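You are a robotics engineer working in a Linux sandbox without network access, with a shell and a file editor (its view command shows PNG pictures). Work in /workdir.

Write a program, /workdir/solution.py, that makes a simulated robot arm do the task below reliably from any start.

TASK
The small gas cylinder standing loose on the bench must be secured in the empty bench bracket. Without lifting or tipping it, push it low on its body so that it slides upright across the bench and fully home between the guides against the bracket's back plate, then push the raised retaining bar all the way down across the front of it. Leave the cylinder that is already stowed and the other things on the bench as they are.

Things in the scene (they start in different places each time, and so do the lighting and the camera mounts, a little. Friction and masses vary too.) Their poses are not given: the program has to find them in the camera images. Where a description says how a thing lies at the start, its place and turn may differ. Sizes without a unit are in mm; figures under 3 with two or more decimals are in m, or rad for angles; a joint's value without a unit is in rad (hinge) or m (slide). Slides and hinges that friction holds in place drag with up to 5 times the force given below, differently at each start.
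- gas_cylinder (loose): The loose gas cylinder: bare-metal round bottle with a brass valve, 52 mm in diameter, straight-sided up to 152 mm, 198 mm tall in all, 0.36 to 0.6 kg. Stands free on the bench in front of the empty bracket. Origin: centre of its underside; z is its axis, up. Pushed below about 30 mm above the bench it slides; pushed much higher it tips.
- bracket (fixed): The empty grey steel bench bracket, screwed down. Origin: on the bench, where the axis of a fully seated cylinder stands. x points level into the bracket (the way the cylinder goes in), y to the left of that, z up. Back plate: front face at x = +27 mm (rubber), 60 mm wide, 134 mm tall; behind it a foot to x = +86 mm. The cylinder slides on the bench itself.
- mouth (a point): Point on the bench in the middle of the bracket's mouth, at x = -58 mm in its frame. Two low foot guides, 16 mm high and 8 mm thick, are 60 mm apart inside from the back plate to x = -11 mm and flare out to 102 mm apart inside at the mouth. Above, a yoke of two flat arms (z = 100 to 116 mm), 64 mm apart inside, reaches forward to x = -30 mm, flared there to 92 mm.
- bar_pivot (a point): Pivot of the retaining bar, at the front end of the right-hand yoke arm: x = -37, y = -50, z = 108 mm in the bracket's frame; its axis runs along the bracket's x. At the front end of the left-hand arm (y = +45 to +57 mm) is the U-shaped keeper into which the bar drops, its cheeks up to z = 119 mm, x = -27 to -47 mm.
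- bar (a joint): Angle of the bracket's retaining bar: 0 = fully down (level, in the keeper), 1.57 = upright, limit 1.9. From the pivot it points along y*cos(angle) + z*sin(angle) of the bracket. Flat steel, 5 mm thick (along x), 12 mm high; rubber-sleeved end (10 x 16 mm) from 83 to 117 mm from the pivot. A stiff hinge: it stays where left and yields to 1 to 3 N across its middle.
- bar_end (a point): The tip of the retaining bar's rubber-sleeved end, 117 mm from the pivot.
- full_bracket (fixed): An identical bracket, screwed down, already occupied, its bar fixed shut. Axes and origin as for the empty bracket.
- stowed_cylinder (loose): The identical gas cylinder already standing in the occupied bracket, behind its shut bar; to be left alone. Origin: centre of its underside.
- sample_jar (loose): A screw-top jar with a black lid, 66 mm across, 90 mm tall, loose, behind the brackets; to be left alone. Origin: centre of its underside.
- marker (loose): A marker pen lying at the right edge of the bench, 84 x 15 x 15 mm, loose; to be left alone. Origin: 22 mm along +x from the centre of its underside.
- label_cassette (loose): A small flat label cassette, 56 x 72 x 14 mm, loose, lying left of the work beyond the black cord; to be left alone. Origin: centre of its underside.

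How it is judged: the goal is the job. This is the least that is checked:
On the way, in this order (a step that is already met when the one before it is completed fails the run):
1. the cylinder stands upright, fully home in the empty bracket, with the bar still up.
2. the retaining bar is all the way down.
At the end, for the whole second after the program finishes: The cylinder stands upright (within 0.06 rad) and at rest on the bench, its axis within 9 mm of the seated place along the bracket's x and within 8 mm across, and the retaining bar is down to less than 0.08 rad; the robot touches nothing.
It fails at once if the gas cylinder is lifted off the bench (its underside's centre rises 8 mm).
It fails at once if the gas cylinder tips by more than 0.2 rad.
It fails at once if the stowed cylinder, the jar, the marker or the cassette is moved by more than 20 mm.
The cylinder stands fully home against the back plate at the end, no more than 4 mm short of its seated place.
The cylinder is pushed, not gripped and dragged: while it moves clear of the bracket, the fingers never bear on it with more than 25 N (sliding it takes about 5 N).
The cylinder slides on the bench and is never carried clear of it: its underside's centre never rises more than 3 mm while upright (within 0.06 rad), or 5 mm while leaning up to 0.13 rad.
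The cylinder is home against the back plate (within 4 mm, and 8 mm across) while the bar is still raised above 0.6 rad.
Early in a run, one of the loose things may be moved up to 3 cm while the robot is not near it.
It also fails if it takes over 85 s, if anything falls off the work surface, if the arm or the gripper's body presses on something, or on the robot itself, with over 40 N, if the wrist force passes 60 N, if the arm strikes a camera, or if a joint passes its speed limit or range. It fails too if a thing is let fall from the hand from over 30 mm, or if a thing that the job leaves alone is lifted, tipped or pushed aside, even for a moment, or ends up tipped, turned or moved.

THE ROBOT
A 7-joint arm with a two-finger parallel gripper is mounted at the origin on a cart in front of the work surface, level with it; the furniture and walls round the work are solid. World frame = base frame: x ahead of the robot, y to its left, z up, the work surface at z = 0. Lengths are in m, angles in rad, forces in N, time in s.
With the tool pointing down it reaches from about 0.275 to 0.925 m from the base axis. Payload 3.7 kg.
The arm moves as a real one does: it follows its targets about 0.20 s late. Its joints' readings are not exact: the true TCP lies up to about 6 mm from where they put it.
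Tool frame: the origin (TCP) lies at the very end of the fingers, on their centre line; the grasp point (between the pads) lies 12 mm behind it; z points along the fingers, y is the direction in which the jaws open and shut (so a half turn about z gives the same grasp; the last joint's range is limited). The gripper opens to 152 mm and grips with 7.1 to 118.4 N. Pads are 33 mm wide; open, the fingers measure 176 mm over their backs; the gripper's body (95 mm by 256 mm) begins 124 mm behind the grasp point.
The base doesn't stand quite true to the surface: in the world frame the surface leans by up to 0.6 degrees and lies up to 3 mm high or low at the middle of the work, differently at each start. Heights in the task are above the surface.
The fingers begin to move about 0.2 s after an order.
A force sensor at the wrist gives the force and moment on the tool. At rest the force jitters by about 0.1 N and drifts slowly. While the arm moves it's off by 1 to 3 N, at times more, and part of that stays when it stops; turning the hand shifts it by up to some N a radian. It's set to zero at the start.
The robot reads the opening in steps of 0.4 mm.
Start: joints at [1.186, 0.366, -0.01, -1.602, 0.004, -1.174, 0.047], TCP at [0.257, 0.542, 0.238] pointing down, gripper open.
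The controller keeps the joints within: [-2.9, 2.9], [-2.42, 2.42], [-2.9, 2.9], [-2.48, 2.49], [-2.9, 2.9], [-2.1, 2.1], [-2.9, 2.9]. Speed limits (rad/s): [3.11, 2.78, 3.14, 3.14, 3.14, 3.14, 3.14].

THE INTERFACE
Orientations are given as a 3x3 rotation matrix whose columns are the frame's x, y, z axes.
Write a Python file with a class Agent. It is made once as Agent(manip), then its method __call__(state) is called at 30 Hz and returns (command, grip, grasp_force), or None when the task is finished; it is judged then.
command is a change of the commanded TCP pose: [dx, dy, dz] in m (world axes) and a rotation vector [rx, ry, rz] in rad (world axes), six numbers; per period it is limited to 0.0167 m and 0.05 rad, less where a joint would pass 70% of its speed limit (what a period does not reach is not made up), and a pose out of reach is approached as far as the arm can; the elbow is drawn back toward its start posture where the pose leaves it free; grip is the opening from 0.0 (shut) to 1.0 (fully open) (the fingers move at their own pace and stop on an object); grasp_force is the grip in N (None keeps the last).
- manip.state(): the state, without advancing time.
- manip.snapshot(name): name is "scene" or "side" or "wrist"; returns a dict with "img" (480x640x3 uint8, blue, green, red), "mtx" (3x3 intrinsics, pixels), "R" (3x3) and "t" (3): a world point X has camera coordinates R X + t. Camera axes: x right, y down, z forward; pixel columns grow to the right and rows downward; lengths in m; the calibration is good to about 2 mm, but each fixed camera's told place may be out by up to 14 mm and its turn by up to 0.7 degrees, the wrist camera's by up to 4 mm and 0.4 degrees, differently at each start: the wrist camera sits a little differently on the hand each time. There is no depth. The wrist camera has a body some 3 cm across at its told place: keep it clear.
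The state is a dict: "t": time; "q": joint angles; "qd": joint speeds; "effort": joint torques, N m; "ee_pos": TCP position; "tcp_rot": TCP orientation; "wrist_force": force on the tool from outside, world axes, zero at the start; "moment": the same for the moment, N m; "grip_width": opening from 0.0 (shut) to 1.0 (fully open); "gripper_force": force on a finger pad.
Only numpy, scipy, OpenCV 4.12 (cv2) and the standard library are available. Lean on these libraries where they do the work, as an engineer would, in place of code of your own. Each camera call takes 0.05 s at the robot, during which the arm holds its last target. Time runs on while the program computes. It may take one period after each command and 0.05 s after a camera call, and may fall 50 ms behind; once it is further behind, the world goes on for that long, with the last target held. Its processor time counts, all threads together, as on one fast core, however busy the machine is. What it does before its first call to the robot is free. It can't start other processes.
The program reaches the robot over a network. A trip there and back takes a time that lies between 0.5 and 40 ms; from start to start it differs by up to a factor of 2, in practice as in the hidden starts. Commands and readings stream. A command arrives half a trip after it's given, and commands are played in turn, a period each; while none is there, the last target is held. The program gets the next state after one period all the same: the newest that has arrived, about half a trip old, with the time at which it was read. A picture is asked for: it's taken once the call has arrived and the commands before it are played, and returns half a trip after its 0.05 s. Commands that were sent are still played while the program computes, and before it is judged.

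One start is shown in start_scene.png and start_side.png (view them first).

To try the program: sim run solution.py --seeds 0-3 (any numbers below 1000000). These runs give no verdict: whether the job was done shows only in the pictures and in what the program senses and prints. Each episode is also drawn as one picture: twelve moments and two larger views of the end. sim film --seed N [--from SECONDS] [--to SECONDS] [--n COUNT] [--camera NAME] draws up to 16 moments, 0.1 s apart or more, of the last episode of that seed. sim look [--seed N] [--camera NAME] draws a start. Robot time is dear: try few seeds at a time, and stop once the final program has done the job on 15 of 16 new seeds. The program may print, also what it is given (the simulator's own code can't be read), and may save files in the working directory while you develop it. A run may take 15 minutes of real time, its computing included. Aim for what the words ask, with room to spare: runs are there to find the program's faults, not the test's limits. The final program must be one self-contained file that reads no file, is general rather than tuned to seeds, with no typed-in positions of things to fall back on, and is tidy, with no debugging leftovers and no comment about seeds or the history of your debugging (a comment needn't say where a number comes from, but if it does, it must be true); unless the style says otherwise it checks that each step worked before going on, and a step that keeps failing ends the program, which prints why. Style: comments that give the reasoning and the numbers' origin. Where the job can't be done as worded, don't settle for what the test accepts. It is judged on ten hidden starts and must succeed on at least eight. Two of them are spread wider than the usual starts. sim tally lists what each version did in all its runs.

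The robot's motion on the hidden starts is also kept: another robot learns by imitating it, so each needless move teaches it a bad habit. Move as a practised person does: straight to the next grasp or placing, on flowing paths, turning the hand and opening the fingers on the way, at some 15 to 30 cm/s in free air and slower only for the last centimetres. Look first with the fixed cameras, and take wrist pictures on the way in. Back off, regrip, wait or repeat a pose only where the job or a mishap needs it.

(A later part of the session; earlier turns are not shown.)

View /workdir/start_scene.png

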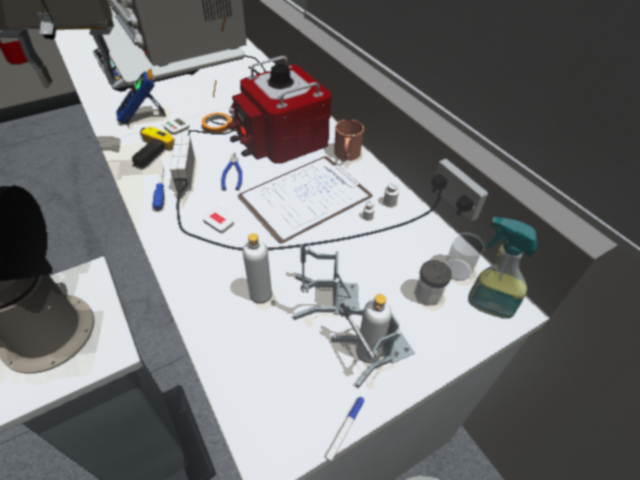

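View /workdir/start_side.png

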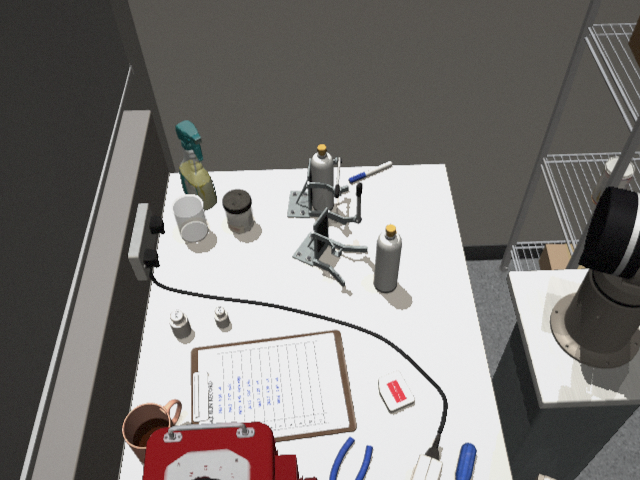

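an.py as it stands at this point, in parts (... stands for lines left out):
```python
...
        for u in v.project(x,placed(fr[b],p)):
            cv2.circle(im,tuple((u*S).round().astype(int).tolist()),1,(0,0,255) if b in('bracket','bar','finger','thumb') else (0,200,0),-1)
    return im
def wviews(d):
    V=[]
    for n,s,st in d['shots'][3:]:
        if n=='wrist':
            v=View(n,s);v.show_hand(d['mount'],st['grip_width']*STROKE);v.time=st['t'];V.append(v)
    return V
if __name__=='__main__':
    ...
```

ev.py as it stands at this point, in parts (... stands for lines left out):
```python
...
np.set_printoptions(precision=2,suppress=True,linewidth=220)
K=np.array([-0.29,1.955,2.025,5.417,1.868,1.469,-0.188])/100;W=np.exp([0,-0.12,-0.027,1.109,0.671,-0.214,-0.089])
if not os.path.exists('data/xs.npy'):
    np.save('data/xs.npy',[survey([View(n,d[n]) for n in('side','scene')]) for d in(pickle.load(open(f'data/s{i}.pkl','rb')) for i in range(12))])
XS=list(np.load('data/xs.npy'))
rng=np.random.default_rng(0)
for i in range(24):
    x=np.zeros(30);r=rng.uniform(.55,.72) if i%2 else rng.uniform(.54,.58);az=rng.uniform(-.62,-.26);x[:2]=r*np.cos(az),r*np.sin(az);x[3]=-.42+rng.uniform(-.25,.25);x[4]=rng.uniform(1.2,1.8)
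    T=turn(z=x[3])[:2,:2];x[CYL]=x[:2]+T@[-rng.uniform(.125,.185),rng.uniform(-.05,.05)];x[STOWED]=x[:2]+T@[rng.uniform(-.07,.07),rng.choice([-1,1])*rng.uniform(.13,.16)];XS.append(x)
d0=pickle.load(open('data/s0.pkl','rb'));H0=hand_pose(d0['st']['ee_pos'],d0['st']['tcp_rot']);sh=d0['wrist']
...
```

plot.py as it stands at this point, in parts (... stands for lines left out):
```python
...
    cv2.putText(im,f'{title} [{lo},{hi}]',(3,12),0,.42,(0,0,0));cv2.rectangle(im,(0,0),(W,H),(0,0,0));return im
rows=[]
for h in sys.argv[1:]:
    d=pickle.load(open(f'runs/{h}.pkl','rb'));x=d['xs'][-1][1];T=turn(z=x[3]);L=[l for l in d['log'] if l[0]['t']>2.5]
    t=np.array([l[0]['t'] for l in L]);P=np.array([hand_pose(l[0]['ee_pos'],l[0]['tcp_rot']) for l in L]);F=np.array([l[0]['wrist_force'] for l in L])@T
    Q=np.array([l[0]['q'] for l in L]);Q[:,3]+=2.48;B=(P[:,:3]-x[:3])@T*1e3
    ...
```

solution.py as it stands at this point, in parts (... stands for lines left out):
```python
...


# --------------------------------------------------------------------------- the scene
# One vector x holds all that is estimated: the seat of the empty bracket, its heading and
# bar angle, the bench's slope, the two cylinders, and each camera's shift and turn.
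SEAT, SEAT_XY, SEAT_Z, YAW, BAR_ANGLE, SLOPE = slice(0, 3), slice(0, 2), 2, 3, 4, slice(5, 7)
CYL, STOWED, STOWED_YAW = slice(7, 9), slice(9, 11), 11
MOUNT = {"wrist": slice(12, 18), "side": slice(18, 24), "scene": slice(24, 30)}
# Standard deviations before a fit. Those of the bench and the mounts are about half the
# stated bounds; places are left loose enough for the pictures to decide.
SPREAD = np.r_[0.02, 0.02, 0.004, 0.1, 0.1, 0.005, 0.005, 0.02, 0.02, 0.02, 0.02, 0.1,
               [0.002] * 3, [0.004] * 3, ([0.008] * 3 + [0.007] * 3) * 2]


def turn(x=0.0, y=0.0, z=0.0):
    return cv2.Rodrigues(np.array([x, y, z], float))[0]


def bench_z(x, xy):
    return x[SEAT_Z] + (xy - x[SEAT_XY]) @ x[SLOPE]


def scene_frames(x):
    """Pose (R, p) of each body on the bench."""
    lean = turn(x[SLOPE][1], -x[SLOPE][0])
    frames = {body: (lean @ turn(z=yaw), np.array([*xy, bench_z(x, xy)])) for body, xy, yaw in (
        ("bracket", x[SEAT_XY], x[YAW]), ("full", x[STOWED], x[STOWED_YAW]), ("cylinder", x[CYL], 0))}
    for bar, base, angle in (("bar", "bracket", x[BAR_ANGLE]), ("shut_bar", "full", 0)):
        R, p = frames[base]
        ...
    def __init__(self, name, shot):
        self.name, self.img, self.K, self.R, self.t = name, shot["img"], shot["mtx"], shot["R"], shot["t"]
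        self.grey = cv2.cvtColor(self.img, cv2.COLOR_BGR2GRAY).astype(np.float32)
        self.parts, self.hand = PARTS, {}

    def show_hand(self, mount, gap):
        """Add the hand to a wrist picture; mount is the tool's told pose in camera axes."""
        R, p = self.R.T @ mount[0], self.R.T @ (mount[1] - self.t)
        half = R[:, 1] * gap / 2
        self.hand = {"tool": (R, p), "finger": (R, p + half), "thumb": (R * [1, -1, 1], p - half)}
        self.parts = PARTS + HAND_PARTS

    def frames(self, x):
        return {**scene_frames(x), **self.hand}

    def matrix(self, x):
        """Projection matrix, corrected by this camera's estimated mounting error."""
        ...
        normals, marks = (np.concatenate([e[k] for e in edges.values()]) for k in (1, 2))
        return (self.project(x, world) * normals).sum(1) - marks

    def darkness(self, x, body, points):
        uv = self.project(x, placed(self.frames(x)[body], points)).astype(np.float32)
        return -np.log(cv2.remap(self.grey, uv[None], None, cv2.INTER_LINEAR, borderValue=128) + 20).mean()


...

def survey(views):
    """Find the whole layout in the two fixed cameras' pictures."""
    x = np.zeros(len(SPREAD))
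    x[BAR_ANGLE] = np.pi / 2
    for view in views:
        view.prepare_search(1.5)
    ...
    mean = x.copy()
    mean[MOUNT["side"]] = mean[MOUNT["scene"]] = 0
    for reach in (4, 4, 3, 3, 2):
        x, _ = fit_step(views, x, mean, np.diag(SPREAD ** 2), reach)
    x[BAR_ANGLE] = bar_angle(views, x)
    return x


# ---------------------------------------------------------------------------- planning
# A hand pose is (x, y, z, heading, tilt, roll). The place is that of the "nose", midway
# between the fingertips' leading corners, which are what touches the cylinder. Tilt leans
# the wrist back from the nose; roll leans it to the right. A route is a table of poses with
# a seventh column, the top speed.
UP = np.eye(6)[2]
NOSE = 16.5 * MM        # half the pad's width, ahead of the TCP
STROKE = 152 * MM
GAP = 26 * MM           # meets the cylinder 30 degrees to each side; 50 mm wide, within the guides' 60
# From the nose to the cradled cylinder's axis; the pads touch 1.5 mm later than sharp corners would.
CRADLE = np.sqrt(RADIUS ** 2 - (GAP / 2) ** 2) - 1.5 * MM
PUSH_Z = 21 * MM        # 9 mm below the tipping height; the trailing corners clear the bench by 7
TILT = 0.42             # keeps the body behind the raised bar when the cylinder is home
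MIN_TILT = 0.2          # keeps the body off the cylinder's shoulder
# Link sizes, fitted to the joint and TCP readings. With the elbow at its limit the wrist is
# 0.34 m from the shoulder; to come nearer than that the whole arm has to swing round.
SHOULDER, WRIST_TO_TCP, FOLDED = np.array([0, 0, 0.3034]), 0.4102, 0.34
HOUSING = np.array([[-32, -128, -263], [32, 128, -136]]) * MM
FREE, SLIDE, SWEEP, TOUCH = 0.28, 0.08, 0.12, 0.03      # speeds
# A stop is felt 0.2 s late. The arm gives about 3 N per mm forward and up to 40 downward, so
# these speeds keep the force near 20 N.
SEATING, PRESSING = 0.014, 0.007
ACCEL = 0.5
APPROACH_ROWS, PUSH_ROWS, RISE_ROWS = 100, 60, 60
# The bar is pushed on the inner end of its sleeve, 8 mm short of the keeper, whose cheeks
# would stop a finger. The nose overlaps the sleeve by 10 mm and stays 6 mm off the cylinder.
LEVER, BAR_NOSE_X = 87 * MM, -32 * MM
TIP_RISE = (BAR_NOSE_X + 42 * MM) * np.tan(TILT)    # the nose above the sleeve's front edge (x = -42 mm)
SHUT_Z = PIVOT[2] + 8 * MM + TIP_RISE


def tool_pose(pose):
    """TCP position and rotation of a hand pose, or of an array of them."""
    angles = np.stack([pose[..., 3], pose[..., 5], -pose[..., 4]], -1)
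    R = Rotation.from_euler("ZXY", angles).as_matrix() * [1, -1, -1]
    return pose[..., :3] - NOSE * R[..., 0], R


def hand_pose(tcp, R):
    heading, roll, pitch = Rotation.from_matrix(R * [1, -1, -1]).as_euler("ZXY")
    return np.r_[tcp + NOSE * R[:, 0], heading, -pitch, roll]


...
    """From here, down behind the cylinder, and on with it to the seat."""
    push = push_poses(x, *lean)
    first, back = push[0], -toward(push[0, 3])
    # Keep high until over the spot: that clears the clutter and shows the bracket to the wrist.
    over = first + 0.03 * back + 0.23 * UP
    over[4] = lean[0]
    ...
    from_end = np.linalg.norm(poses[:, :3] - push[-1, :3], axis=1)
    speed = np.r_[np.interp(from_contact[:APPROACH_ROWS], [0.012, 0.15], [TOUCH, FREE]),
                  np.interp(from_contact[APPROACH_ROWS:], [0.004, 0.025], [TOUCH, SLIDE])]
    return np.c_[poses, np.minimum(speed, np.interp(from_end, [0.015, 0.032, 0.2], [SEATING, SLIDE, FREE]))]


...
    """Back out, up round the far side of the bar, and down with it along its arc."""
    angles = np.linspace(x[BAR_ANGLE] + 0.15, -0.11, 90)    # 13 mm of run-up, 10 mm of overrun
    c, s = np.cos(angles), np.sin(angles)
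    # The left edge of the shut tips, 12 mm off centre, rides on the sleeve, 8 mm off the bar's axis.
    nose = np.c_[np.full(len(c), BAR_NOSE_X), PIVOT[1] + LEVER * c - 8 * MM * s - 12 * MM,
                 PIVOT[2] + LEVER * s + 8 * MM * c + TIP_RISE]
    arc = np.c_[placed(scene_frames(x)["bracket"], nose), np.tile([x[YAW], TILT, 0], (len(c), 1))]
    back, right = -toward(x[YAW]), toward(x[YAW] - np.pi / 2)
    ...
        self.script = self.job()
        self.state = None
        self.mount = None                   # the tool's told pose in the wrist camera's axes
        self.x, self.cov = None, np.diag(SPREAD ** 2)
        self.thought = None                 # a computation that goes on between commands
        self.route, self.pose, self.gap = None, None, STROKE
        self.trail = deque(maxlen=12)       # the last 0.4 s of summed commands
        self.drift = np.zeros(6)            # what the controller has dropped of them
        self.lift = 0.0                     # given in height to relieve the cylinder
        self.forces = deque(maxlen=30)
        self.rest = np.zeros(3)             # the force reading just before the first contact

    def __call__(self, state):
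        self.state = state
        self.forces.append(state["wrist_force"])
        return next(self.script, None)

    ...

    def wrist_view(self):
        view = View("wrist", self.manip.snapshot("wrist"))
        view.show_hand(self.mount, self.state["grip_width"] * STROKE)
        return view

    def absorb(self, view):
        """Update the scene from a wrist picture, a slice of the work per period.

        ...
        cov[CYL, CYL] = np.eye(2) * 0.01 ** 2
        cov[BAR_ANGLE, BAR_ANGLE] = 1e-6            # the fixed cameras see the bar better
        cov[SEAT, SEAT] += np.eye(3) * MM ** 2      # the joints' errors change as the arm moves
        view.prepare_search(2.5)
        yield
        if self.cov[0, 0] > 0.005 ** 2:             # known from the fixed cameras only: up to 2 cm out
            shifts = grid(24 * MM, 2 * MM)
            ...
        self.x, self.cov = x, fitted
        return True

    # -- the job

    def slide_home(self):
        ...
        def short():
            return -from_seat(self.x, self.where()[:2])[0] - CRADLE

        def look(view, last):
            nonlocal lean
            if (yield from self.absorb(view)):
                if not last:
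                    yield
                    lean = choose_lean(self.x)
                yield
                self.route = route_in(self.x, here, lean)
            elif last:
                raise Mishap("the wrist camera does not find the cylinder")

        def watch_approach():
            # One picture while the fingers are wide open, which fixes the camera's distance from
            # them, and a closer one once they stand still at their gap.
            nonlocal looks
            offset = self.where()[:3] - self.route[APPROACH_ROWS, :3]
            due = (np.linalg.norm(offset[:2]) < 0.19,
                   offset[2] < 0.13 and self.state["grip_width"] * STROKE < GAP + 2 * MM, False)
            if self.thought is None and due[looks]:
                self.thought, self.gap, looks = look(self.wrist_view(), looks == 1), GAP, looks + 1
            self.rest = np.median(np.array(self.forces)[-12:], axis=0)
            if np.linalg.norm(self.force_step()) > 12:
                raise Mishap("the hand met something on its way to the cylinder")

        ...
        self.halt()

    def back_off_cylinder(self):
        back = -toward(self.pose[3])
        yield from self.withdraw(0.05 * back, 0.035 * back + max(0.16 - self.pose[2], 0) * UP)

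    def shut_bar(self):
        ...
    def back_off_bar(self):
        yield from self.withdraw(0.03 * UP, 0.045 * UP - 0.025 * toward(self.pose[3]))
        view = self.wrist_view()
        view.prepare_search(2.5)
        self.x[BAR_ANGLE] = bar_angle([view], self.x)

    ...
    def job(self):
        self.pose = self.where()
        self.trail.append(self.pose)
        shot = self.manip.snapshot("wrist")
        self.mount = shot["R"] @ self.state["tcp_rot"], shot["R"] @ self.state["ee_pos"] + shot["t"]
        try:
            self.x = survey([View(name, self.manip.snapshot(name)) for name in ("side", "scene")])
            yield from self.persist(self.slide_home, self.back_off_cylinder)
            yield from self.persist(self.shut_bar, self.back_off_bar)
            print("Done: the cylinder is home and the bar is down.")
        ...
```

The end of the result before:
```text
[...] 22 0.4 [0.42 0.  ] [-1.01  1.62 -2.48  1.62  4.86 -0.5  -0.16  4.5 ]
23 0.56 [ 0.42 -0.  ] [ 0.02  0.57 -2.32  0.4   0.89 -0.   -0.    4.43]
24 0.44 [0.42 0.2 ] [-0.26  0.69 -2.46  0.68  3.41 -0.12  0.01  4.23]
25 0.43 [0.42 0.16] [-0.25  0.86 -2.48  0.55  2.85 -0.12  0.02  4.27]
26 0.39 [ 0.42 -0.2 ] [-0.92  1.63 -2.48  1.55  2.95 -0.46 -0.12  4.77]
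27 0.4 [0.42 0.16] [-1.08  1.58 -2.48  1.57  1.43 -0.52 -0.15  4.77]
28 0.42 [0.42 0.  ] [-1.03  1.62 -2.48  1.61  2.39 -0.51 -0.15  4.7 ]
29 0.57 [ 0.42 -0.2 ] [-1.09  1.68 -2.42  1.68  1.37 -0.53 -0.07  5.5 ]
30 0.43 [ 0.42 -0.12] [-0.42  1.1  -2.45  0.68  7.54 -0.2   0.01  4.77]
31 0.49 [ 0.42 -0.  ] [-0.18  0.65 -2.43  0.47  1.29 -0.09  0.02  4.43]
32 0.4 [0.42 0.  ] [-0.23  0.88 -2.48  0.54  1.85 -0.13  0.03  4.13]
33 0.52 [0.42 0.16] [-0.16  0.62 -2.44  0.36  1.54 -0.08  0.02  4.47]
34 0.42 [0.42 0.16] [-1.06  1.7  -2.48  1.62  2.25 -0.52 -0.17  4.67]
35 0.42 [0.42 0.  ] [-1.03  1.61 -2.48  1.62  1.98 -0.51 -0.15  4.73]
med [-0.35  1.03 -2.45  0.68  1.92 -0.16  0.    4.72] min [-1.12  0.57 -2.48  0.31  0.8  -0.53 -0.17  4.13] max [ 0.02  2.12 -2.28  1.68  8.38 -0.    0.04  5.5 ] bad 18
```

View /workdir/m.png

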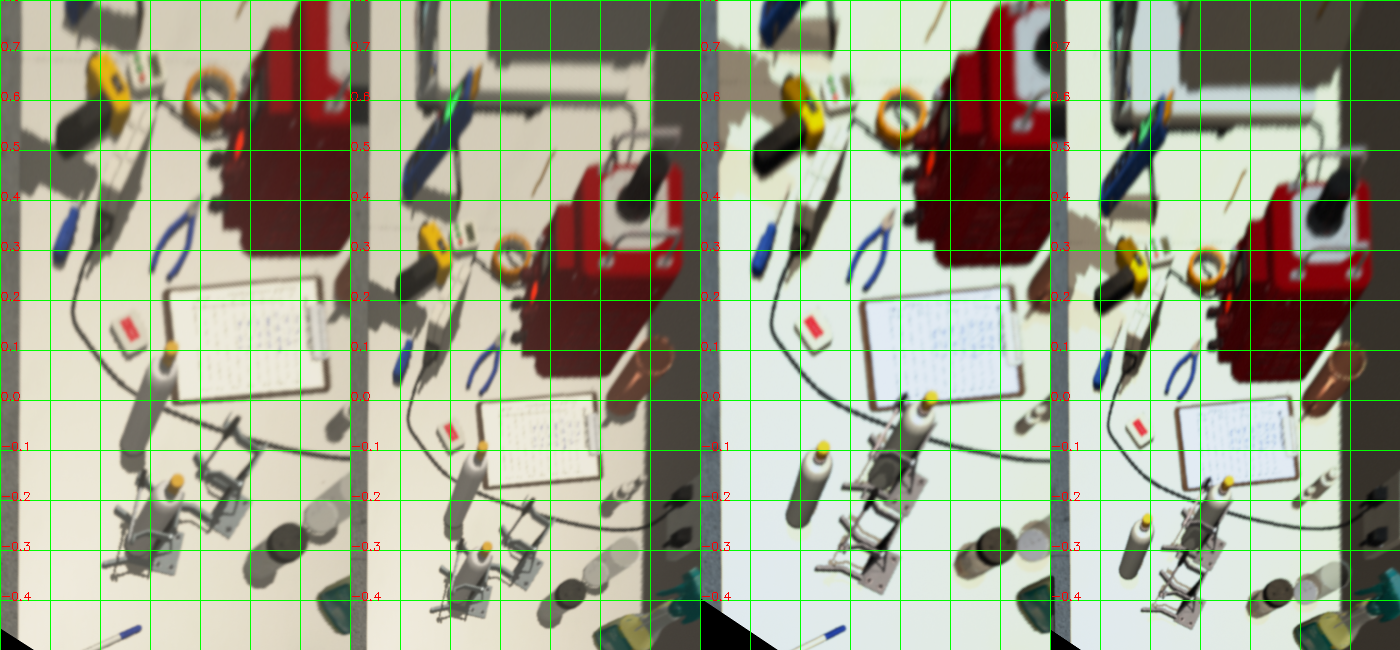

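```bash
cd /workdir; cat > ev2.py <<'E'
from ev import *
import sys
def make(p):
  R1,Z1,a,b,z2,t2,c,z3,t3,hd=p
  def rin(x,here,lean):
    push=push_poses(x,*lean);first,back=push[0],-toward(push[0,3]);left=toward(push[0,3]+np.pi/2)
    over=first+.03*back+c*left+z3*UP;over[4]=t3
    side=first-a*back+b*left+z2*UP;side[4:]=t2,0;side[3]+=hd
    via=(here+side)/2;via[:2]*=R1/np.linalg.norm(via[:2]);via[2]=Z1;via[4]=0
    way=ease_elbow(curve([here,via,side,over,first+.03*back+.07*UP,first+.028*back,first+.015*back,first],APPROACH_ROWS+1)[:-1])
    poses=np.vstack([way,push])
    fc=np.linalg.norm(poses[:,:3]-first[:3],axis=1);fe=np.linalg.norm(poses[:,:3]-push[-1,:3],axis=1)
    speed=np.r_[np.interp(fc[:100],[.012,.12,.22,.35],[TOUCH,.17,.18,FREE]),np.interp(fc[100:],[.004,.025],[TOUCH,SLIDE])]
    return np.c_[poses,np.minimum(speed,np.interp(fe,[.015,.032,.2],[SEATING,SLIDE,FREE]))]
  return rin
def boxd(L,lo,hi):
    o=np.maximum(np.array(lo)*MM-L,L-np.array(hi)*MM);return (np.linalg.norm(np.maximum(o,0),axis=-1)+np.minimum(o.max(-1),0)).min(-1)
def extra(x,r,d1=.17):
    A=r['A'][:r['n']];fr=scene_frames(x);first=A[-1]
    bot=np.vstack([lathe(*[(26,z) for z in range(20,153,22)])[::3]]+[c[::3] for c in CROWN])
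    ob=np.vstack([placed(fr['cylinder'],bot),placed(fr['full'],bot),placed(fr['bar'],BAR[1])])
    i1=np.argmax(np.linalg.norm(A[:,:2]-first[:2],axis=1)<d1);i2=max(i1+24,np.argmax(A[:,2]<.12))
    g=np.clip(76-(np.arange(len(A))-i1-8)*3.7,13,76)
    tcp,R=tool_pose(A[:,:6]);L=(ob-tcp[:,None])@R;Lf=L.copy();Lf[...,1]=np.abs(L[...,1])-g[:,None]*MM
    cl=np.minimum(boxd(L,(-32,-128,-263),(32,128,-136)),boxd(Lf,(-17,0,-136),(17,25,0)))
    vis=[]
    pts=placed(fr['bracket'],np.array([[xx,yy*s,0] for s in(1,-1) for xx,yy in((-58,55),(-35,45),(-11,34),(10,34),(30,34))])*MM)
    for i in(i1,min(i2,len(A)-1)):
        u=pix(A[i,:6],pts);vis.append(((u[:,1]>8)&(u[:,0]<632)&(u[:,0]>8)).mean())
    return cl[A[:,2]>.06].min()*1e3,*vis,A[min(i2,len(A)-1),2],A[i1,2]
def rep(p,v=False):
    R=table(make(p),v);E=np.array([extra(x,r) for x,r in zip(XS,R)]);print('   clear,vis1,vis2,z2,z1 med',np.median(E,0),'min',E.min(0))
    if v:print(E.T)
if __name__=='__main__':
  from multiprocessing import Pool
  def job(p):
    import io,contextlib;f=io.StringIO()
    with contextlib.redirect_stdout(f): print(p);rep(p)
    return f.getvalue()
  for o in Pool(4).map(job,eval(sys.argv[1])):print(o,end='')
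E
OMP_NUM_THREADS=1 python3 ev2.py "[(.65,.24,.03,.16,.2,.2,.01,.17,.35,0),(.65,.24,.03,.16,.2,.1,.01,.15,.3,0),(.65,.2,.03,.16,.18,.2,.01,.15,.35,0),(.65,.2,.0,.16,.16,.15,.01,.14,.3,0),(.7,.22,.06,.18,.2,.2,.02,.15,.3,0),(.65,.22,.03,.16,.2,.2,.01,.17,.35,-.2),(.65,.22,.03,.16,.2,.2,.01,.17,.35,.2),(.6,.22,.03,.16,.2,.1,.01,.17,.25,0)]"
```

```text
(0.65, 0.24, 0.03, 0.16, 0.2, 0.2, 0.01, 0.17, 0.35, 0)
med [ 0.01  0.59 -2.44  0.51  1.19 -0.05  0.01  5.72] min [-1.07  0.44 -2.48  0.13  0.62 -0.52 -0.2   5.17] max [ 0.3   1.78 -2.27  1.65  7.05  0.03  0.05  6.5 ] bad 1
   clear,vis1,vis2,z2,z1 med [15.13  1.    0.5   0.12  0.22] min [9.92 0.7  0.   0.12 0.21]
(0.65, 0.24, 0.03, 0.16, 0.2, 0.1, 0.01, 0.15, 0.3, 0)
med [ 0.06  0.58 -2.44  0.49  1.1  -0.04  0.01  5.68] min [-0.17  0.41 -2.48  0.11  0.64 -0.21 -0.01  5.1 ] max [ 0.3   0.98 -2.27  1.69  2.36  0.03  0.05  6.47] bad 0
   clear,vis1,vis2,z2,z1 med [13.89  0.9   0.4   0.12  0.21] min [7.46 0.5  0.   0.12 0.21]
(0.65, 0.2, 0.03, 0.16, 0.18, 0.2, 0.01, 0.15, 0.35, 0)
med [ 0.06  0.6  -2.43  0.5   1.28 -0.04  0.01  5.68] min [-0.2   0.43 -2.48  0.11  0.62 -0.2  -0.01  5.1 ] max [ 0.31  1.02 -2.27  1.66  4.57  0.03  0.04  6.47] bad 1
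   clear,vis1,vis2,z2,z1 med [13.93  1.    0.5   0.12  0.19] min [8.8  0.7  0.   0.12 0.19]
(0.65, 0.2, 0.0, 0.16, 0.16, 0.15, 0.01, 0.14, 0.3, 0)
med [ 0.09  0.59 -2.43  0.46  1.24 -0.04  0.01  5.58] min [-0.15  0.43 -2.48  0.12  0.62 -0.21 -0.01  5.  ] max [ 0.31  0.99 -2.27  1.69  2.9   0.03  0.04  6.4 ] bad 0
   clear,vis1,vis2,z2,z1 med [16.74  0.7   0.4   0.12  0.18] min [12.8   0.3   0.    0.12  0.17]
(0.7, 0.22, 0.06, 0.18, 0.2, 0.2, 0.02, 0.15, 0.3, 0)
med [ 0.07  0.57 -2.44  0.49  1.15 -0.04  0.01  5.83] min [-0.17  0.39 -2.48  0.1   0.62 -0.21 -0.01  5.27] max [ 0.31  0.98 -2.27  1.7   2.68  0.03  0.05  6.57] bad 0
   clear,vis1,vis2,z2,z1 med [5.42 1.   0.4  0.12 0.21] min [2.76 0.9  0.   0.12 0.2 ]
(0.65, 0.22, 0.03, 0.16, 0.2, 0.2, 0.01, 0.17, 0.35, -0.2)
med [ 0.02  0.61 -2.44  0.52  1.33 -0.05  0.01  5.72] min [-1.07  0.46 -2.48  0.15  0.62 -0.52 -0.2   5.17] max [ 0.29  1.76 -2.28  1.66  3.83  0.03  0.04  6.5 ] bad 2
   clear,vis1,vis2,z2,z1 med [21.88  0.95  0.5   0.12  0.21] min [16.9   0.4   0.    0.12  0.21]
(0.65, 0.22, 0.03, 0.16, 0.2, 0.2, 0.01, 0.17, 0.35, 0.2)
med [ 0.01  0.59 -2.44  0.5   1.13 -0.05  0.01  5.72] min [-0.26  0.43 -2.48  0.11  0.62 -0.19 -0.01  5.17] max [ 0.3   1.   -2.27  1.65  3.77  0.03  0.05  6.5 ] bad 0
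   clear,vis1,vis2,z2,z1 med [8.   1.   0.5  0.12 0.21] min [4.   1.   0.   0.12 0.21]
(0.6, 0.22, 0.03, 0.16, 0.2, 0.1, 0.01, 0.17, 0.25, 0)
med [ 0.05  0.58 -2.44  0.48  1.09 -0.04  0.01  5.67] min [-0.18  0.43 -2.48  0.11  0.62 -0.22 -0.01  5.07] max [ 0.3   0.98 -2.27  1.7   2.81  0.03  0.05  6.43] bad 0
   clear,vis1,vis2,z2,z1 med [15.55  0.85  0.4   0.12  0.21] min [10.83  0.5   0.    0.12  0.21]
```

```bash
cd /workdir; python3 - <<'E'
s=open('solution.py').read()
def rep(a,b):
    global s
    assert s.count(a)==1,(s.count(a),a)
    s=s.replace(a,b)
# state
a=s.index('# One vector x holds');b=s.index('def turn(')
s=s[:a]+'''# One vector x holds all that is estimated: the seat of the empty bracket, its heading and
# bar angle, the bench's slope, the two cylinders, each camera's shift and turn, and the time
# by which a motion-blurred wrist picture trails its told pose.
SEAT, SEAT_XY, SEAT_Z, YAW, BAR_ANGLE, SLOPE = slice(0, 3), slice(0, 2), 2, 3, 4, slice(5, 7)
CYL, STOWED, STOWED_YAW, LAG = slice(7, 9), slice(9, 11), 11, 30
MOUNT = {"wrist": slice(12, 18), "side": slice(18, 24), "scene": slice(24, 30)}
SIZE = 31


def uncertainty(place, heading, bar):
    """Covariance of x. The bench's and the mounts' deviations are about half the stated bounds."""
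    return np.diag(np.r_[place, place, 0.004, heading, bar, 0.005, 0.005, [place] * 4, heading,
                         [0.002] * 3, [0.004] * 3, ([0.008] * 3 + [0.007] * 3) * 2, 0.008] ** 2)


def shared_shift(level, upright):
    """Covariance of a shift of the whole scene, such as an error of a camera or of the arm."""
    moves = np.zeros((SIZE, 3))
    moves[SEAT_XY, :2] = moves[CYL, :2] = moves[STOWED, :2] = level * np.eye(2)
    moves[SEAT_Z, 2] = upright
    return moves @ moves.T


'''+s[b:]
rep('''        self.parts, self.hand = PARTS, {}

    def show_hand(self, mount, gap):
        """Add the hand to a wrist picture; mount is the tool's told pose in camera axes."""
''','''        self.parts, self.hand, self.velocity = PARTS, {}, np.zeros(3)

    def show_hand(self, mount, gap, velocity):
        """Add the moving hand to a wrist picture; mount is the tool's told pose in camera axes."""
''')
rep("        self.parts = PARTS + HAND_PARTS\n","        self.parts, self.velocity = PARTS + HAND_PARTS, velocity\n")
rep("        return {**scene_frames(x), **self.hand}\n","""        trail = self.velocity * x[LAG]
        return {**{body: (R, p + trail) for body, (R, p) in scene_frames(x).items()}, **self.hand}
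""")
rep('''    def darkness(self, x, body, points):
        uv = self.project(x, placed(self.frames(x)[body], points)).astype(np.float32)
''','''    def blank_hand(self, x):
        """Paint the hand mid-grey, so that it is not taken for something black."""
        for body, corners, _ in HAND_PARTS:
            uv = self.project(x, placed(self.hand[body], corners))
            cv2.fillConvexPoly(self.grey, cv2.convexHull(np.round(uv).astype(np.int32)), 128)

    def darkness(self, x, body, points):
        uv = self.project(x, placed(self.frames(x)[body], points)).astype(np.float32)
''')
rep("x = np.zeros(len(SPREAD))\n    x[BAR_ANGLE] = np.pi / 2","x = np.zeros(SIZE)\n    x[BAR_ANGLE], x[LAG] = np.pi / 2, 0.01")
rep("fit_step(views, x, mean, np.diag(SPREAD ** 2), reach)","fit_step(views, x, mean, uncertainty(0.02, 0.1, 0.1), reach)")
rep('''    x[BAR_ANGLE] = bar_angle(views, x)
    return x
''','''    x[BAR_ANGLE] = bar_angle(views, x)
    return x


def fit_mount(view, x):
    """Start the estimate that the wrist pictures will refine, from one that shows the open fingers.

    The fixed cameras' layout is good to 2 mm in itself but may lie 2 cm out as a whole. The wide
    spread of the fingertips gives the wrist camera's distance from them, and so the heights.
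    """
    view.parts, mean = HAND_PARTS, x
    for reach in (10, 8, 5, 3, 2):
        x, cov = fit_step([view], x, mean, uncertainty(0.002, 0.012, 0.001) + shared_shift(0.012, 0), reach)
    return x, cov


def absorb(view, x, cov):
    """Update the scene from a wrist picture, a slice of the work per period.

    Returns the new x and covariance, and whether the cylinder's outline was found.
    """
    x, lost = x.copy(), cov[0, 0] > 0.005 ** 2
    cov = cov + shared_shift(1 * MM, 1 * MM)        # the joints' errors change as the arm moves
    view.prepare_search(2.0)
    yield
    if lost:
        shifts = grid(26 * MM, 2 * MM)
        scores = sum(view.match(x, body, view.parts, shifts) for body in ("bracket", "full"))
        if scores.max() > 0.4:
            for slot in (SEAT_XY, STOWED, CYL):
                x[slot] += shifts[scores.argmax()]
        yield
    mean = x.copy()
    shifts = grid(50 * MM, 2 * MM)
    scores = view.match(x, "cylinder", only("cylinder") + HAND_PARTS, shifts)
    found = scores.max() > 0.35                     # in the open a cylinder scores about 0.6
    if found:
        x[CYL] += shifts[scores.argmax()]
    if np.linalg.norm(x[CYL] - mean[CYL]) > 6 * MM:     # it has been moved, so it tells nothing of the rest
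        cov[CYL, CYL] += np.eye(2) * 0.05 ** 2
    for reach in (6, 5, 4, 3, 2):
        yield
        x, fitted = fit_step([view], x, mean, cov, reach)
    return x, fitted, found
''')
a=s.index('    def absorb(self, view):');b=s.index('    # -- the job')
s=s[:a]+s[b:]
rep('''        view.show_hand(self.mount, self.state["grip_width"] * STROKE)
''','''        # The hand's velocity, taken where the cylinder stands so that its turning counts too.
        old, new = self.history[0], self.history[-1]
        spot = np.r_[self.x[CYL], 0.05]
        moved = new["ee_pos"] + new["tcp_rot"] @ old["tcp_rot"].T @ (spot - old["ee_pos"]) - spot
        view.show_hand(self.mount, self.state["grip_width"] * STROKE, moved / max(new["t"] - old["t"], DT))
''')
rep("        self.x, self.cov = None, np.diag(SPREAD ** 2)\n","        self.x, self.cov = None, None\n")
rep("self.pose, self.gap = None, None, STROKE","self.pose, self.gap = None, None, GAP")
rep("        self.forces = deque(maxlen=30)\n","        self.history, self.forces = deque(maxlen=3), deque(maxlen=30)\n")
rep("        self.forces.append(","        self.history.append(state)\n        self.forces.append(")
a=s.index('        def look(view, last):');b=s.index('            self.rest = np.median')
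s=s[:a]+'''        def look(view, last):
            nonlocal lean
            self.x, self.cov, found = yield from absorb(view, self.x, self.cov)
            self.seen = found
            # Within the bracket its outline is hidden, but then the hand has just left it there.
            if last and not found and from_seat(self.x, self.x[CYL])[0] < -0.07:
                raise Mishap("the wrist camera does not find the cylinder")
            yield
            if not last:
                lean = choose_lean(self.x)
                yield
            self.route = route_in(self.x, here, lean)

        def watch_approach():
            # One picture from beside the cylinder, where it does not hide the bracket, and a
            # closer one on the way down.
            nonlocal looks
            offset = self.where()[:3] - self.route[APPROACH_ROWS, :3]
            due = (np.linalg.norm(offset[:2]) < 0.15, offset[2] < 0.11, False)
            if self.thought is None and due[looks]:
                self.thought, looks = look(self.wrist_view(), looks == 1), looks + 1
'''+s[b:]
rep('''        back = -toward(self.pose[3])
        yield from self.withdraw(0.05''','''        # Trust the pictures so far no more than the fixed cameras, and the cylinder's place less.
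        self.cov = self.cov + shared_shift(0.012, 0.002)
        self.cov[CYL, CYL] += np.eye(2) * 0.01 ** 2
        back = -toward(self.pose[3])
        yield from self.withdraw(0.05''')
rep("        view.prepare_search(2.5)\n        self.x[BAR","        view.prepare_search(2.0)\n        view.blank_hand(self.x)\n        self.x[BAR")
rep('''        shot = self.manip.snapshot("wrist")
        self.mount = shot["R"] @ self.state["tcp_rot"], shot["R"] @ self.state["ee_pos"] + shot["t"]
        try:
            self.x = survey([View(name, self.manip.snapshot(name)) for name in ("side", "scene")])
''','''        wrist, *fixed = (View(name, self.manip.snapshot(name)) for name in ("wrist", "side", "scene"))
        self.mount = wrist.R @ self.state["tcp_rot"], wrist.R @ self.state["ee_pos"] + wrist.t
        wrist.show_hand(self.mount, self.state["grip_width"] * STROKE, np.zeros(3))
        try:
            self.x, self.cov = fit_mount(wrist, survey(fixed))
''')
a=s.index('    # Keep high until over the spot');b=s.index('    return np.c_[poses, np.minimum(speed')
s=s[:a]+'''    over = first + 0.03 * back + 0.15 * UP
    over[4] = 0.3
    controls = [here, over, first + 0.03 * back + 0.07 * UP, first + 0.028 * back, first + 0.015 * back, first]
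    if np.linalg.norm(here[:2] - first[:2]) > 0.3:
        # Come round the base on an arc, hand upright. A straight, leaning line would draw the
        # wrist in over the shoulder, and the elbow would swing out into the furniture.
        beside = first - 0.02 * back + 0.16 * toward(first[3] + np.pi / 2) + 0.18 * UP
        beside[4:] = 0.15, 0
        midway = (here + beside) / 2
        midway[:2] *= np.linalg.norm(here[:2]) / np.linalg.norm(midway[:2])
        controls[1:1] = midway, beside
    poses = np.vstack([ease_elbow(curve(controls, APPROACH_ROWS + 1)[:-1]), push])
    from_contact = np.linalg.norm(poses[:, :3] - first[:3], axis=1)
    from_end = np.linalg.norm(poses[:, :3] - push[-1, :3], axis=1)
    speed = np.r_[np.interp(from_contact[:APPROACH_ROWS], [0.012, 0.1, 0.26, 0.4], [TOUCH, LOOKING, LOOKING, FREE]),
                  np.interp(from_contact[APPROACH_ROWS:], [0.004, 0.025], [TOUCH, SLIDE])]
'''+s[b:]
rep("FREE, SLIDE, SWEEP, TOUCH = 0.28, 0.08, 0.12, 0.03      # speeds","FREE, LOOKING, SLIDE, SWEEP, TOUCH = 0.29, 0.17, 0.08, 0.12, 0.03   # speeds; pictures blur above LOOKING")
rep('''# The bar is pushed on the inner end of its sleeve, 8 mm short of the keeper, whose cheeks
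# would stop a finger. The nose overlaps the sleeve by 10 mm and stays 6 mm off the cylinder.
LEVER, BAR_NOSE_X = 87 * MM, -32 * MM''','''# The bar is pushed in the middle of its sleeve while raised, and at the end between the sleeve's
# inner step (83 mm out), on which a finger catches, and the keeper (95 mm), which would stop one.
LEVER_UP, LEVER_DOWN = 98 * MM, 90 * MM
BAR_NOSE_X = -32 * MM       # overlaps the sleeve by 10 mm and stays 6 mm off the cylinder''')
rep('''    # The left edge of the shut tips, 12 mm off centre, rides on the sleeve, 8 mm off the bar's axis.
    nose = np.c_[np.full(len(c), BAR_NOSE_X), PIVOT[1] + LEVER * c - 8 * MM * s - 12 * MM,
                 PIVOT[2] + LEVER * s + 8 * MM * c + TIP_RISE]''','''    lever = np.interp(angles, [0, 0.5], [LEVER_DOWN, LEVER_UP])
    # The left edge of the shut tips, 11 mm off centre, rides on the sleeve, 8 mm off the bar's axis.
    nose = np.c_[np.full(len(c), BAR_NOSE_X), PIVOT[1] + lever * c - 8 * MM * s - 11 * MM,
                 PIVOT[2] + lever * s + 8 * MM * c + TIP_RISE]''')
open('solution.py','w').write(s)
E
rm data/xs.npy; sed -i 's/np.zeros(30)/np.zeros(31)/' ev.py
sed -i "s/v.show_hand(d\['mount'\],st\['grip_width'\]\*STROKE);v.time/v.show_hand(d['mount'],st['grip_width']*STROKE,vel(d,st));v.time/" an.py
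python3 - <<'E'
s=open('/workdir/an.py').read()
s=s.replace("def wviews(d):","""def vel(d,st):
    i=[l[0]['t'] for l in d['log']].index(st['t']);old,new=d['log'][i-2][0],st;spot=np.r_[d['xs'][0][1][CYL],.05]
    return (new["ee_pos"] + new["tcp_rot"] @ old["tcp_rot"].T @ (spot - old["ee_pos"]) - spot)/max(new['t']-old['t'],DT)
def wviews(d):""")
open('/workdir/an.py','w').write(s)
s=open('/workdir/ev2.py').read()
s=s.replace("g=np.clip(76-(np.arange(len(A))-i1-8)*3.7,13,76)","g=np.full(len(A),13.)").replace("d1=.17","d1=.15").replace("i1+24","i1+12").replace("A[:,2]<.12","A[:,2]<.13")
s=s.replace("R=table(make(p),v)","R=table(make(p) if p else S.route_in,v)")
open('/workdir/ev2.py','w').write(s)
E
cat > t4.py <<'E'
from an import *
np.set_printoptions(precision=1,suppress=True,linewidth=220)
def drive(g):
    try:
        while 1: next(g)
    except StopIteration as e: return e.value
ims=[]
for i in range(12):
    d=pickle.load(open(f'data/s{i}.pkl','rb'));st=d['st'];w=View('wrist',d['wrist']);w.show_hand((w.R@st['tcp_rot'],w.R@st['ee_pos']+w.t),st['grip_width']*STROKE,np.zeros(3))
    x,C=fit_mount(w,np.zeros(SIZE));print(i,x[12:18]*1e3,np.sqrt(np.diag(C))[12:15]*1e3);ims.append(draw(w,x,1.5)[340:560,:800])
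cv2.imwrite('m.png',np.vstack([np.hstack(ims[i:i+2]) for i in range(0,12,2)]))
for h in['f907b','b6716','a2427','58b3e','c399d']:
    d=pickle.load(open(f'runs/{h}.pkl','rb'));st=d['shots'][0][2];V=[View(n,s) for n,s,_ in d['shots'][:3]]
    V[0].show_hand(d['mount'],st['grip_width']*STROKE,np.zeros(3));x,C=fit_mount(V[0],survey(V[1:]));print(h,x[:5]*1e3,x[CYL]*1e3)
    W=wviews(d)
    for v in W[:2]:
        x,C,f=drive(absorb(v,x,C));print('   ',x[:4]*1e3,x[5:9]*1e3,x[12:18]*1e3,(x[LAG]*1e3).round(),f,v.velocity*100)
    if h in('a2427','58b3e'):
        for v in W[2:]: v.prepare_search(2.);v.blank_hand(x);print('bar',bar_angle([v],x))
E
python3 t4.py; OMP_NUM_THREADS=1 python3 -c "
from ev2 import *
rep(None,True)"
```

View /workdir/m.png

```text
0 [ 1.5  2.4 -0.9 -2.3  1.3 -4. ] [1.  0.9 0.5]
1 [-1.1  2.2 -0.6 -2.3 -1.3 -0.9] [1.  0.9 0.5]
2 [ 1.7  2.8  0.8 -2.8  2.3  4.4] [1.  0.9 0.5]
3 [ 0.9  1.  -2.1 -1.5  0.8 -0.1] [1.  0.9 0.5]
4 [ 1.  -0.3  2.2  0.4  1.3 -1.6] [1.  0.9 0.5]
5 [ 1.9 -1.8  0.2  1.9  2.2  3.8] [1.  0.9 0.5]
6 [ 1.9  1.5 -3.  -1.9  1.6 -0.1] [1.  0.9 0.5]
7 [ 0.4  1.3 -1.2 -1.6  0.3 -1.8] [1.  0.9 0.5]
8 [ 0.3  1.7 -0.8 -1.8  0.5  3.7] [1.  0.9 0.5]
9 [ 2.5  0.6 -1.4 -0.7  2.6  1.4] [1.  0.9 0.5]
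10 [-1.2  2.2  1.8 -1.9 -1.   0.1] [1.  0.9 0.5]
11 [ 2.4  3.   1.7 -2.8  3.1  2.4] [1.  0.9 0.5]
f907b [ 637.4 -275.4   -0.7 -524.  1350. ] [ 530.1 -176.9]
    [ 642.5 -273.    -1.1 -524.9] [  -7.4   -2.8  533.5 -174.7] [ 0.3 -1.   2.2 -2.3  3.5 -3.2] 10.0 True [  2.  -31.2  -1. ]
    [ 641.9 -276.    -1.2 -522.5] [ -11.1   -1.7  532.6 -177.4] [ 0.4 -1.1  2.3 -2.6  3.2 -3.5] 2.0 True [  0.8  -0.9 -17.8]
b6716 [ 606.7 -201.7   -0.7 -507.3 1300. ] [ 476.1 -134.5]
    [ 605.3 -209.9   -1.5 -519.4] [   1.1    0.2  473.6 -142.7] [ 1.5  2.7  0.9 -3.2  3.   3.9] 10.0 True [ -0.6 -31.   -0.8]
    [ 604.5 -210.2   -2.2 -515. ] [  -1.6    2.   472.2 -142.7] [ 1.5  2.7  0.9 -3.4  3.   3.5] 10.0 True [ -0.1  -4.4 -19.8]
a2427 [ 620.9 -258.8   -0.8 -322.1 1500. ] [ 468.8 -188.9]
    [ 619.6 -248.9   -3.3 -315.1] [  -5.9   -4.3  464.9 -178.4] [-0.1  0.9 -0.8 -5.4  1.7  3.4] 10.0 True [  1.5 -29.8  -0.2]
    [ 617.6 -248.4   -2.7 -314.5] [  -8.1   -4.5  463.3 -178.1] [ 0.   1.2 -0.8 -4.3  1.4  3.2] 10.0 True [ -0.8  -1.8 -20.1]
bar 0.05
58b3e [ 598.7 -295.5   -3.6 -310.2 1300. ] [ 473.9 -221.7]
    [ 602.3 -300.9   -3.9 -314.6] [  -8.6   -2.   476.3 -227.8] [ 1.7 -0.  -1.4 -3.3  5.2  0.7] 10.0 True [ -0.9 -28.   -4. ]
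    [ 601.9 -302.7   -1.6 -311.1] [  -6.7   -6.8  475.8 -229.4] [ 1.9  0.4 -1.4 -1.5  4.6  0.7] 3.0 True [  0.3  -5.  -15.5]
bar 0.9
bar 0.9
bar 0.9500000000000001
bar 1.2000000000000002
bar 0.9500000000000001
bar 0.9
c399d [ 549.9 -250.4   -0.6 -520.9 1300. ] [ 397.3 -188.8]
    [ 554.  -249.7   -4.8 -530.4] [  -3.9   -8.8  399.8 -186.7] [ 1.3  2.4  1.7 -5.2  7.1  1.9] 10.0 True [ -8.4 -34.   -1.6]
    [ 551.5 -245.7   -5.4 -538.7] [  -3.6   -6.5  397.4 -183. ] [ 1.1  2.7  1.8 -4.   7.6  0.7] 18.0 True [  1.3  -3.6 -13.2]
['q2min', 'q3', 'q4', 'q5', 'qd', 'ely', 'q2d', 'T']
0 0.47 [ 0.42 -0.16] [ 0.19  0.67 -2.45  0.59  1.05  0.03  0.    5.3 ]
1 0.55 [0.42 0.12] [ 0.19  0.44 -2.29  1.23  1.25 -0.16  0.02  5.97]
2 0.49 [ 0.42 -0.  ] [ 0.14  0.52 -2.43  0.16  0.77  0.03  0.02  5.43]
3 0.52 [0.42 0.  ] [ 0.15  0.47 -2.45  0.85  1.31 -0.15  0.03  5.87]
4 0.56 [ 0.42 -0.08] [ 0.26  0.59 -2.35  0.23  0.92 -0.01 -0.    5.63]
5 0.46 [0.42 0.  ] [ 0.05  0.57 -2.4   0.52  0.95 -0.12  0.01  5.73]
6 0.52 [ 0.42 -0.04] [ 0.17  0.5  -2.43  0.19  0.94 -0.01  0.01  5.6 ]
7 0.47 [0.42 0.  ] [ 0.07  0.54 -2.41  0.41  0.77 -0.07  0.02  5.7 ]
8 0.51 [ 0.42 -0.2 ] [ 0.15  0.63 -2.44  0.44  1.04 -0.03  0.    5.6 ]
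9 0.52 [0.42 0.2 ] [ 0.16  0.44 -2.35  1.46  1.5  -0.15  0.03  5.73]
10 0.47 [ 0.42 -0.  ] [ 0.1   0.53 -2.42  0.23  0.63 -0.01  0.02  5.47]
11 0.44 [ 0.42 -0.  ] [ 0.02  0.57 -2.44  0.38  0.95 -0.02  0.02  5.6 ]
12 0.4 [0.42 0.  ] [-0.02  0.69 -2.48  0.34  1.37 -0.01  0.03  5.47]
13 0.6 [0.42 0.08] [ 0.29  0.48 -2.27  0.17  0.87  0.02  0.    5.57]
14 0.43 [ 0.42 -0.  ] [-0.02  0.61 -2.45  0.51  1.22 -0.1   0.    5.63]
15 0.55 [0.42 0.12] [ 0.18  0.53 -2.46  1.06  1.18 -0.13  0.03  5.5 ]
16 0.38 [ 0.42 -0.  ] [-0.18  0.83 -2.48  0.79  1.88 -0.12  0.    5.63]
17 0.47 [ 0.42 -0.  ] [ 0.02  0.61 -2.36  1.1   1.36 -0.13  0.01  5.9 ]
18 0.42 [0.42 0.  ] [ 0.06  1.02 -2.46  0.29  0.83  0.02  0.04  5.27]
19 0.48 [ 0.42 -0.08] [ 0.12  0.57 -2.43  0.27  0.78 -0.01  0.02  5.73]
20 0.4 [ 0.42 -0.  ] [-0.12  0.73 -2.48  0.63  1.73 -0.14  0.    5.63]
21 0.57 [ 0.42 -0.  ] [ 0.25  0.47 -2.37  0.12  0.91 -0.    0.01  5.47]
22 0.4 [0.42 0.  ] [-0.12  0.68 -2.48  0.6   1.51 -0.09  0.01  5.33]
23 0.56 [ 0.42 -0.  ] [ 0.29  0.59 -2.3   0.22  0.84  0.02 -0.    5.33]
24 0.44 [0.42 0.2 ] [ 0.03  0.67 -2.48  0.62  2.02 -0.05  0.01  5.17]
25 0.43 [0.42 0.16] [ 0.03  0.89 -2.48  0.34  1.86 -0.01  0.02  5.23]
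26 0.39 [ 0.42 -0.2 ] [-0.13  0.75 -2.48  0.49  1.46 -0.03  0.05  5.63]
27 0.4 [0.42 0.16] [-0.11  0.89 -2.39  1.28  2.65 -0.15 -0.01  5.63]
28 0.42 [0.42 0.  ] [-0.08  0.71 -2.43  0.91  1.58 -0.13 -0.    5.53]
29 0.57 [ 0.42 -0.2 ] [ 0.15  0.49 -2.37  1.68  1.85 -0.2   0.03  6.33]
30 0.43 [ 0.42 -0.12] [-0.02  0.58 -2.48  0.44  1.43 -0.03  0.02  5.63]
31 0.49 [ 0.42 -0.  ] [ 0.13  0.5  -2.43  0.19  0.74  0.01  0.02  5.3 ]
32 0.4 [0.42 0.  ] [-0.01  0.91 -2.48  0.36  1.19 -0.01  0.03  5.03]
33 0.52 [0.42 0.16] [ 0.15  0.45 -2.44  0.35  0.79 -0.06  0.02  5.37]
34 0.42 [0.42 0.16] [-0.04  0.7  -2.4   1.36  1.88 -0.13 -0.    5.5 ]
35 0.42 [0.42 0.  ] [-0.08  0.73 -2.43  1.04  1.62 -0.14 -0.01  5.53]
med [ 0.07  0.59 -2.43  0.47  1.2  -0.04  0.01  5.58] min [-0.18  0.44 -2.48  0.12  0.63 -0.2  -0.01  5.03] max [ 0.29  1.02 -2.27  1.68  2.65  0.03  0.05  6.33] bad 1
   clear,vis1,vis2,z2,z1 med [17.1   0.9   0.5   0.13  0.19] min [15.95  0.5   0.2   0.12  0.19]
[[20.34 16.52 16.85 16.09 18.61 17.07 17.67 17.23 20.18 16.25 17.55 16.67 17.75 17.13 17.03 16.42 16.86 17.58 17.45 18.65 16.95 17.02 17.28 17.35 16.55 16.59 20.29 15.95 17.67 20.88 19.15 17.04 17.01 16.38 15.95 17.44]
 [ 0.7   1.    0.9   0.9   0.9   1.    1.    0.8   0.8   1.    1.    0.8   0.6   0.9   1.    0.7   0.6   0.9   1.    1.    0.9   0.8   0.8   0.5   0.8   0.8   0.9   0.7   1.    0.8   1.    1.    0.6   0.6   0.8   1.  ]
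 [ 0.5   0.8   0.6   0.6   0.8   0.6   0.8   0.4   0.5   0.7   0.6   0.4   0.2   1.    0.6   0.6   0.2   0.4   0.6   0.6   0.3   0.6   0.2   0.4   0.3   0.3   0.3   0.2   0.4   0.4   0.6   0.6   0.2   0.5   0.4   0.5 ]
 [ 0.13  0.13  0.13  0.13  0.13  0.13  0.13  0.13  0.13  0.13  0.13  0.13  0.13  0.13  0.13  0.13  0.13  0.13  0.13  0.13  0.13  0.13  0.13  0.13  0.12  0.13  0.13  0.13  0.13  0.13  0.13  0.13  0.13  0.13  0.13  0.13]
 [ 0.2   0.19  0.19  0.19  0.19  0.19  0.19  0.19  0.19  0.19  0.19  0.19  0.19  0.2   0.19  0.2   0.19  0.19  0.19  0.19  0.19  0.19  0.19  0.2   0.2   0.2   0.19  0.19  0.19  0.19  0.19  0.19  0.19  0.2   0.19  0.19]]
```

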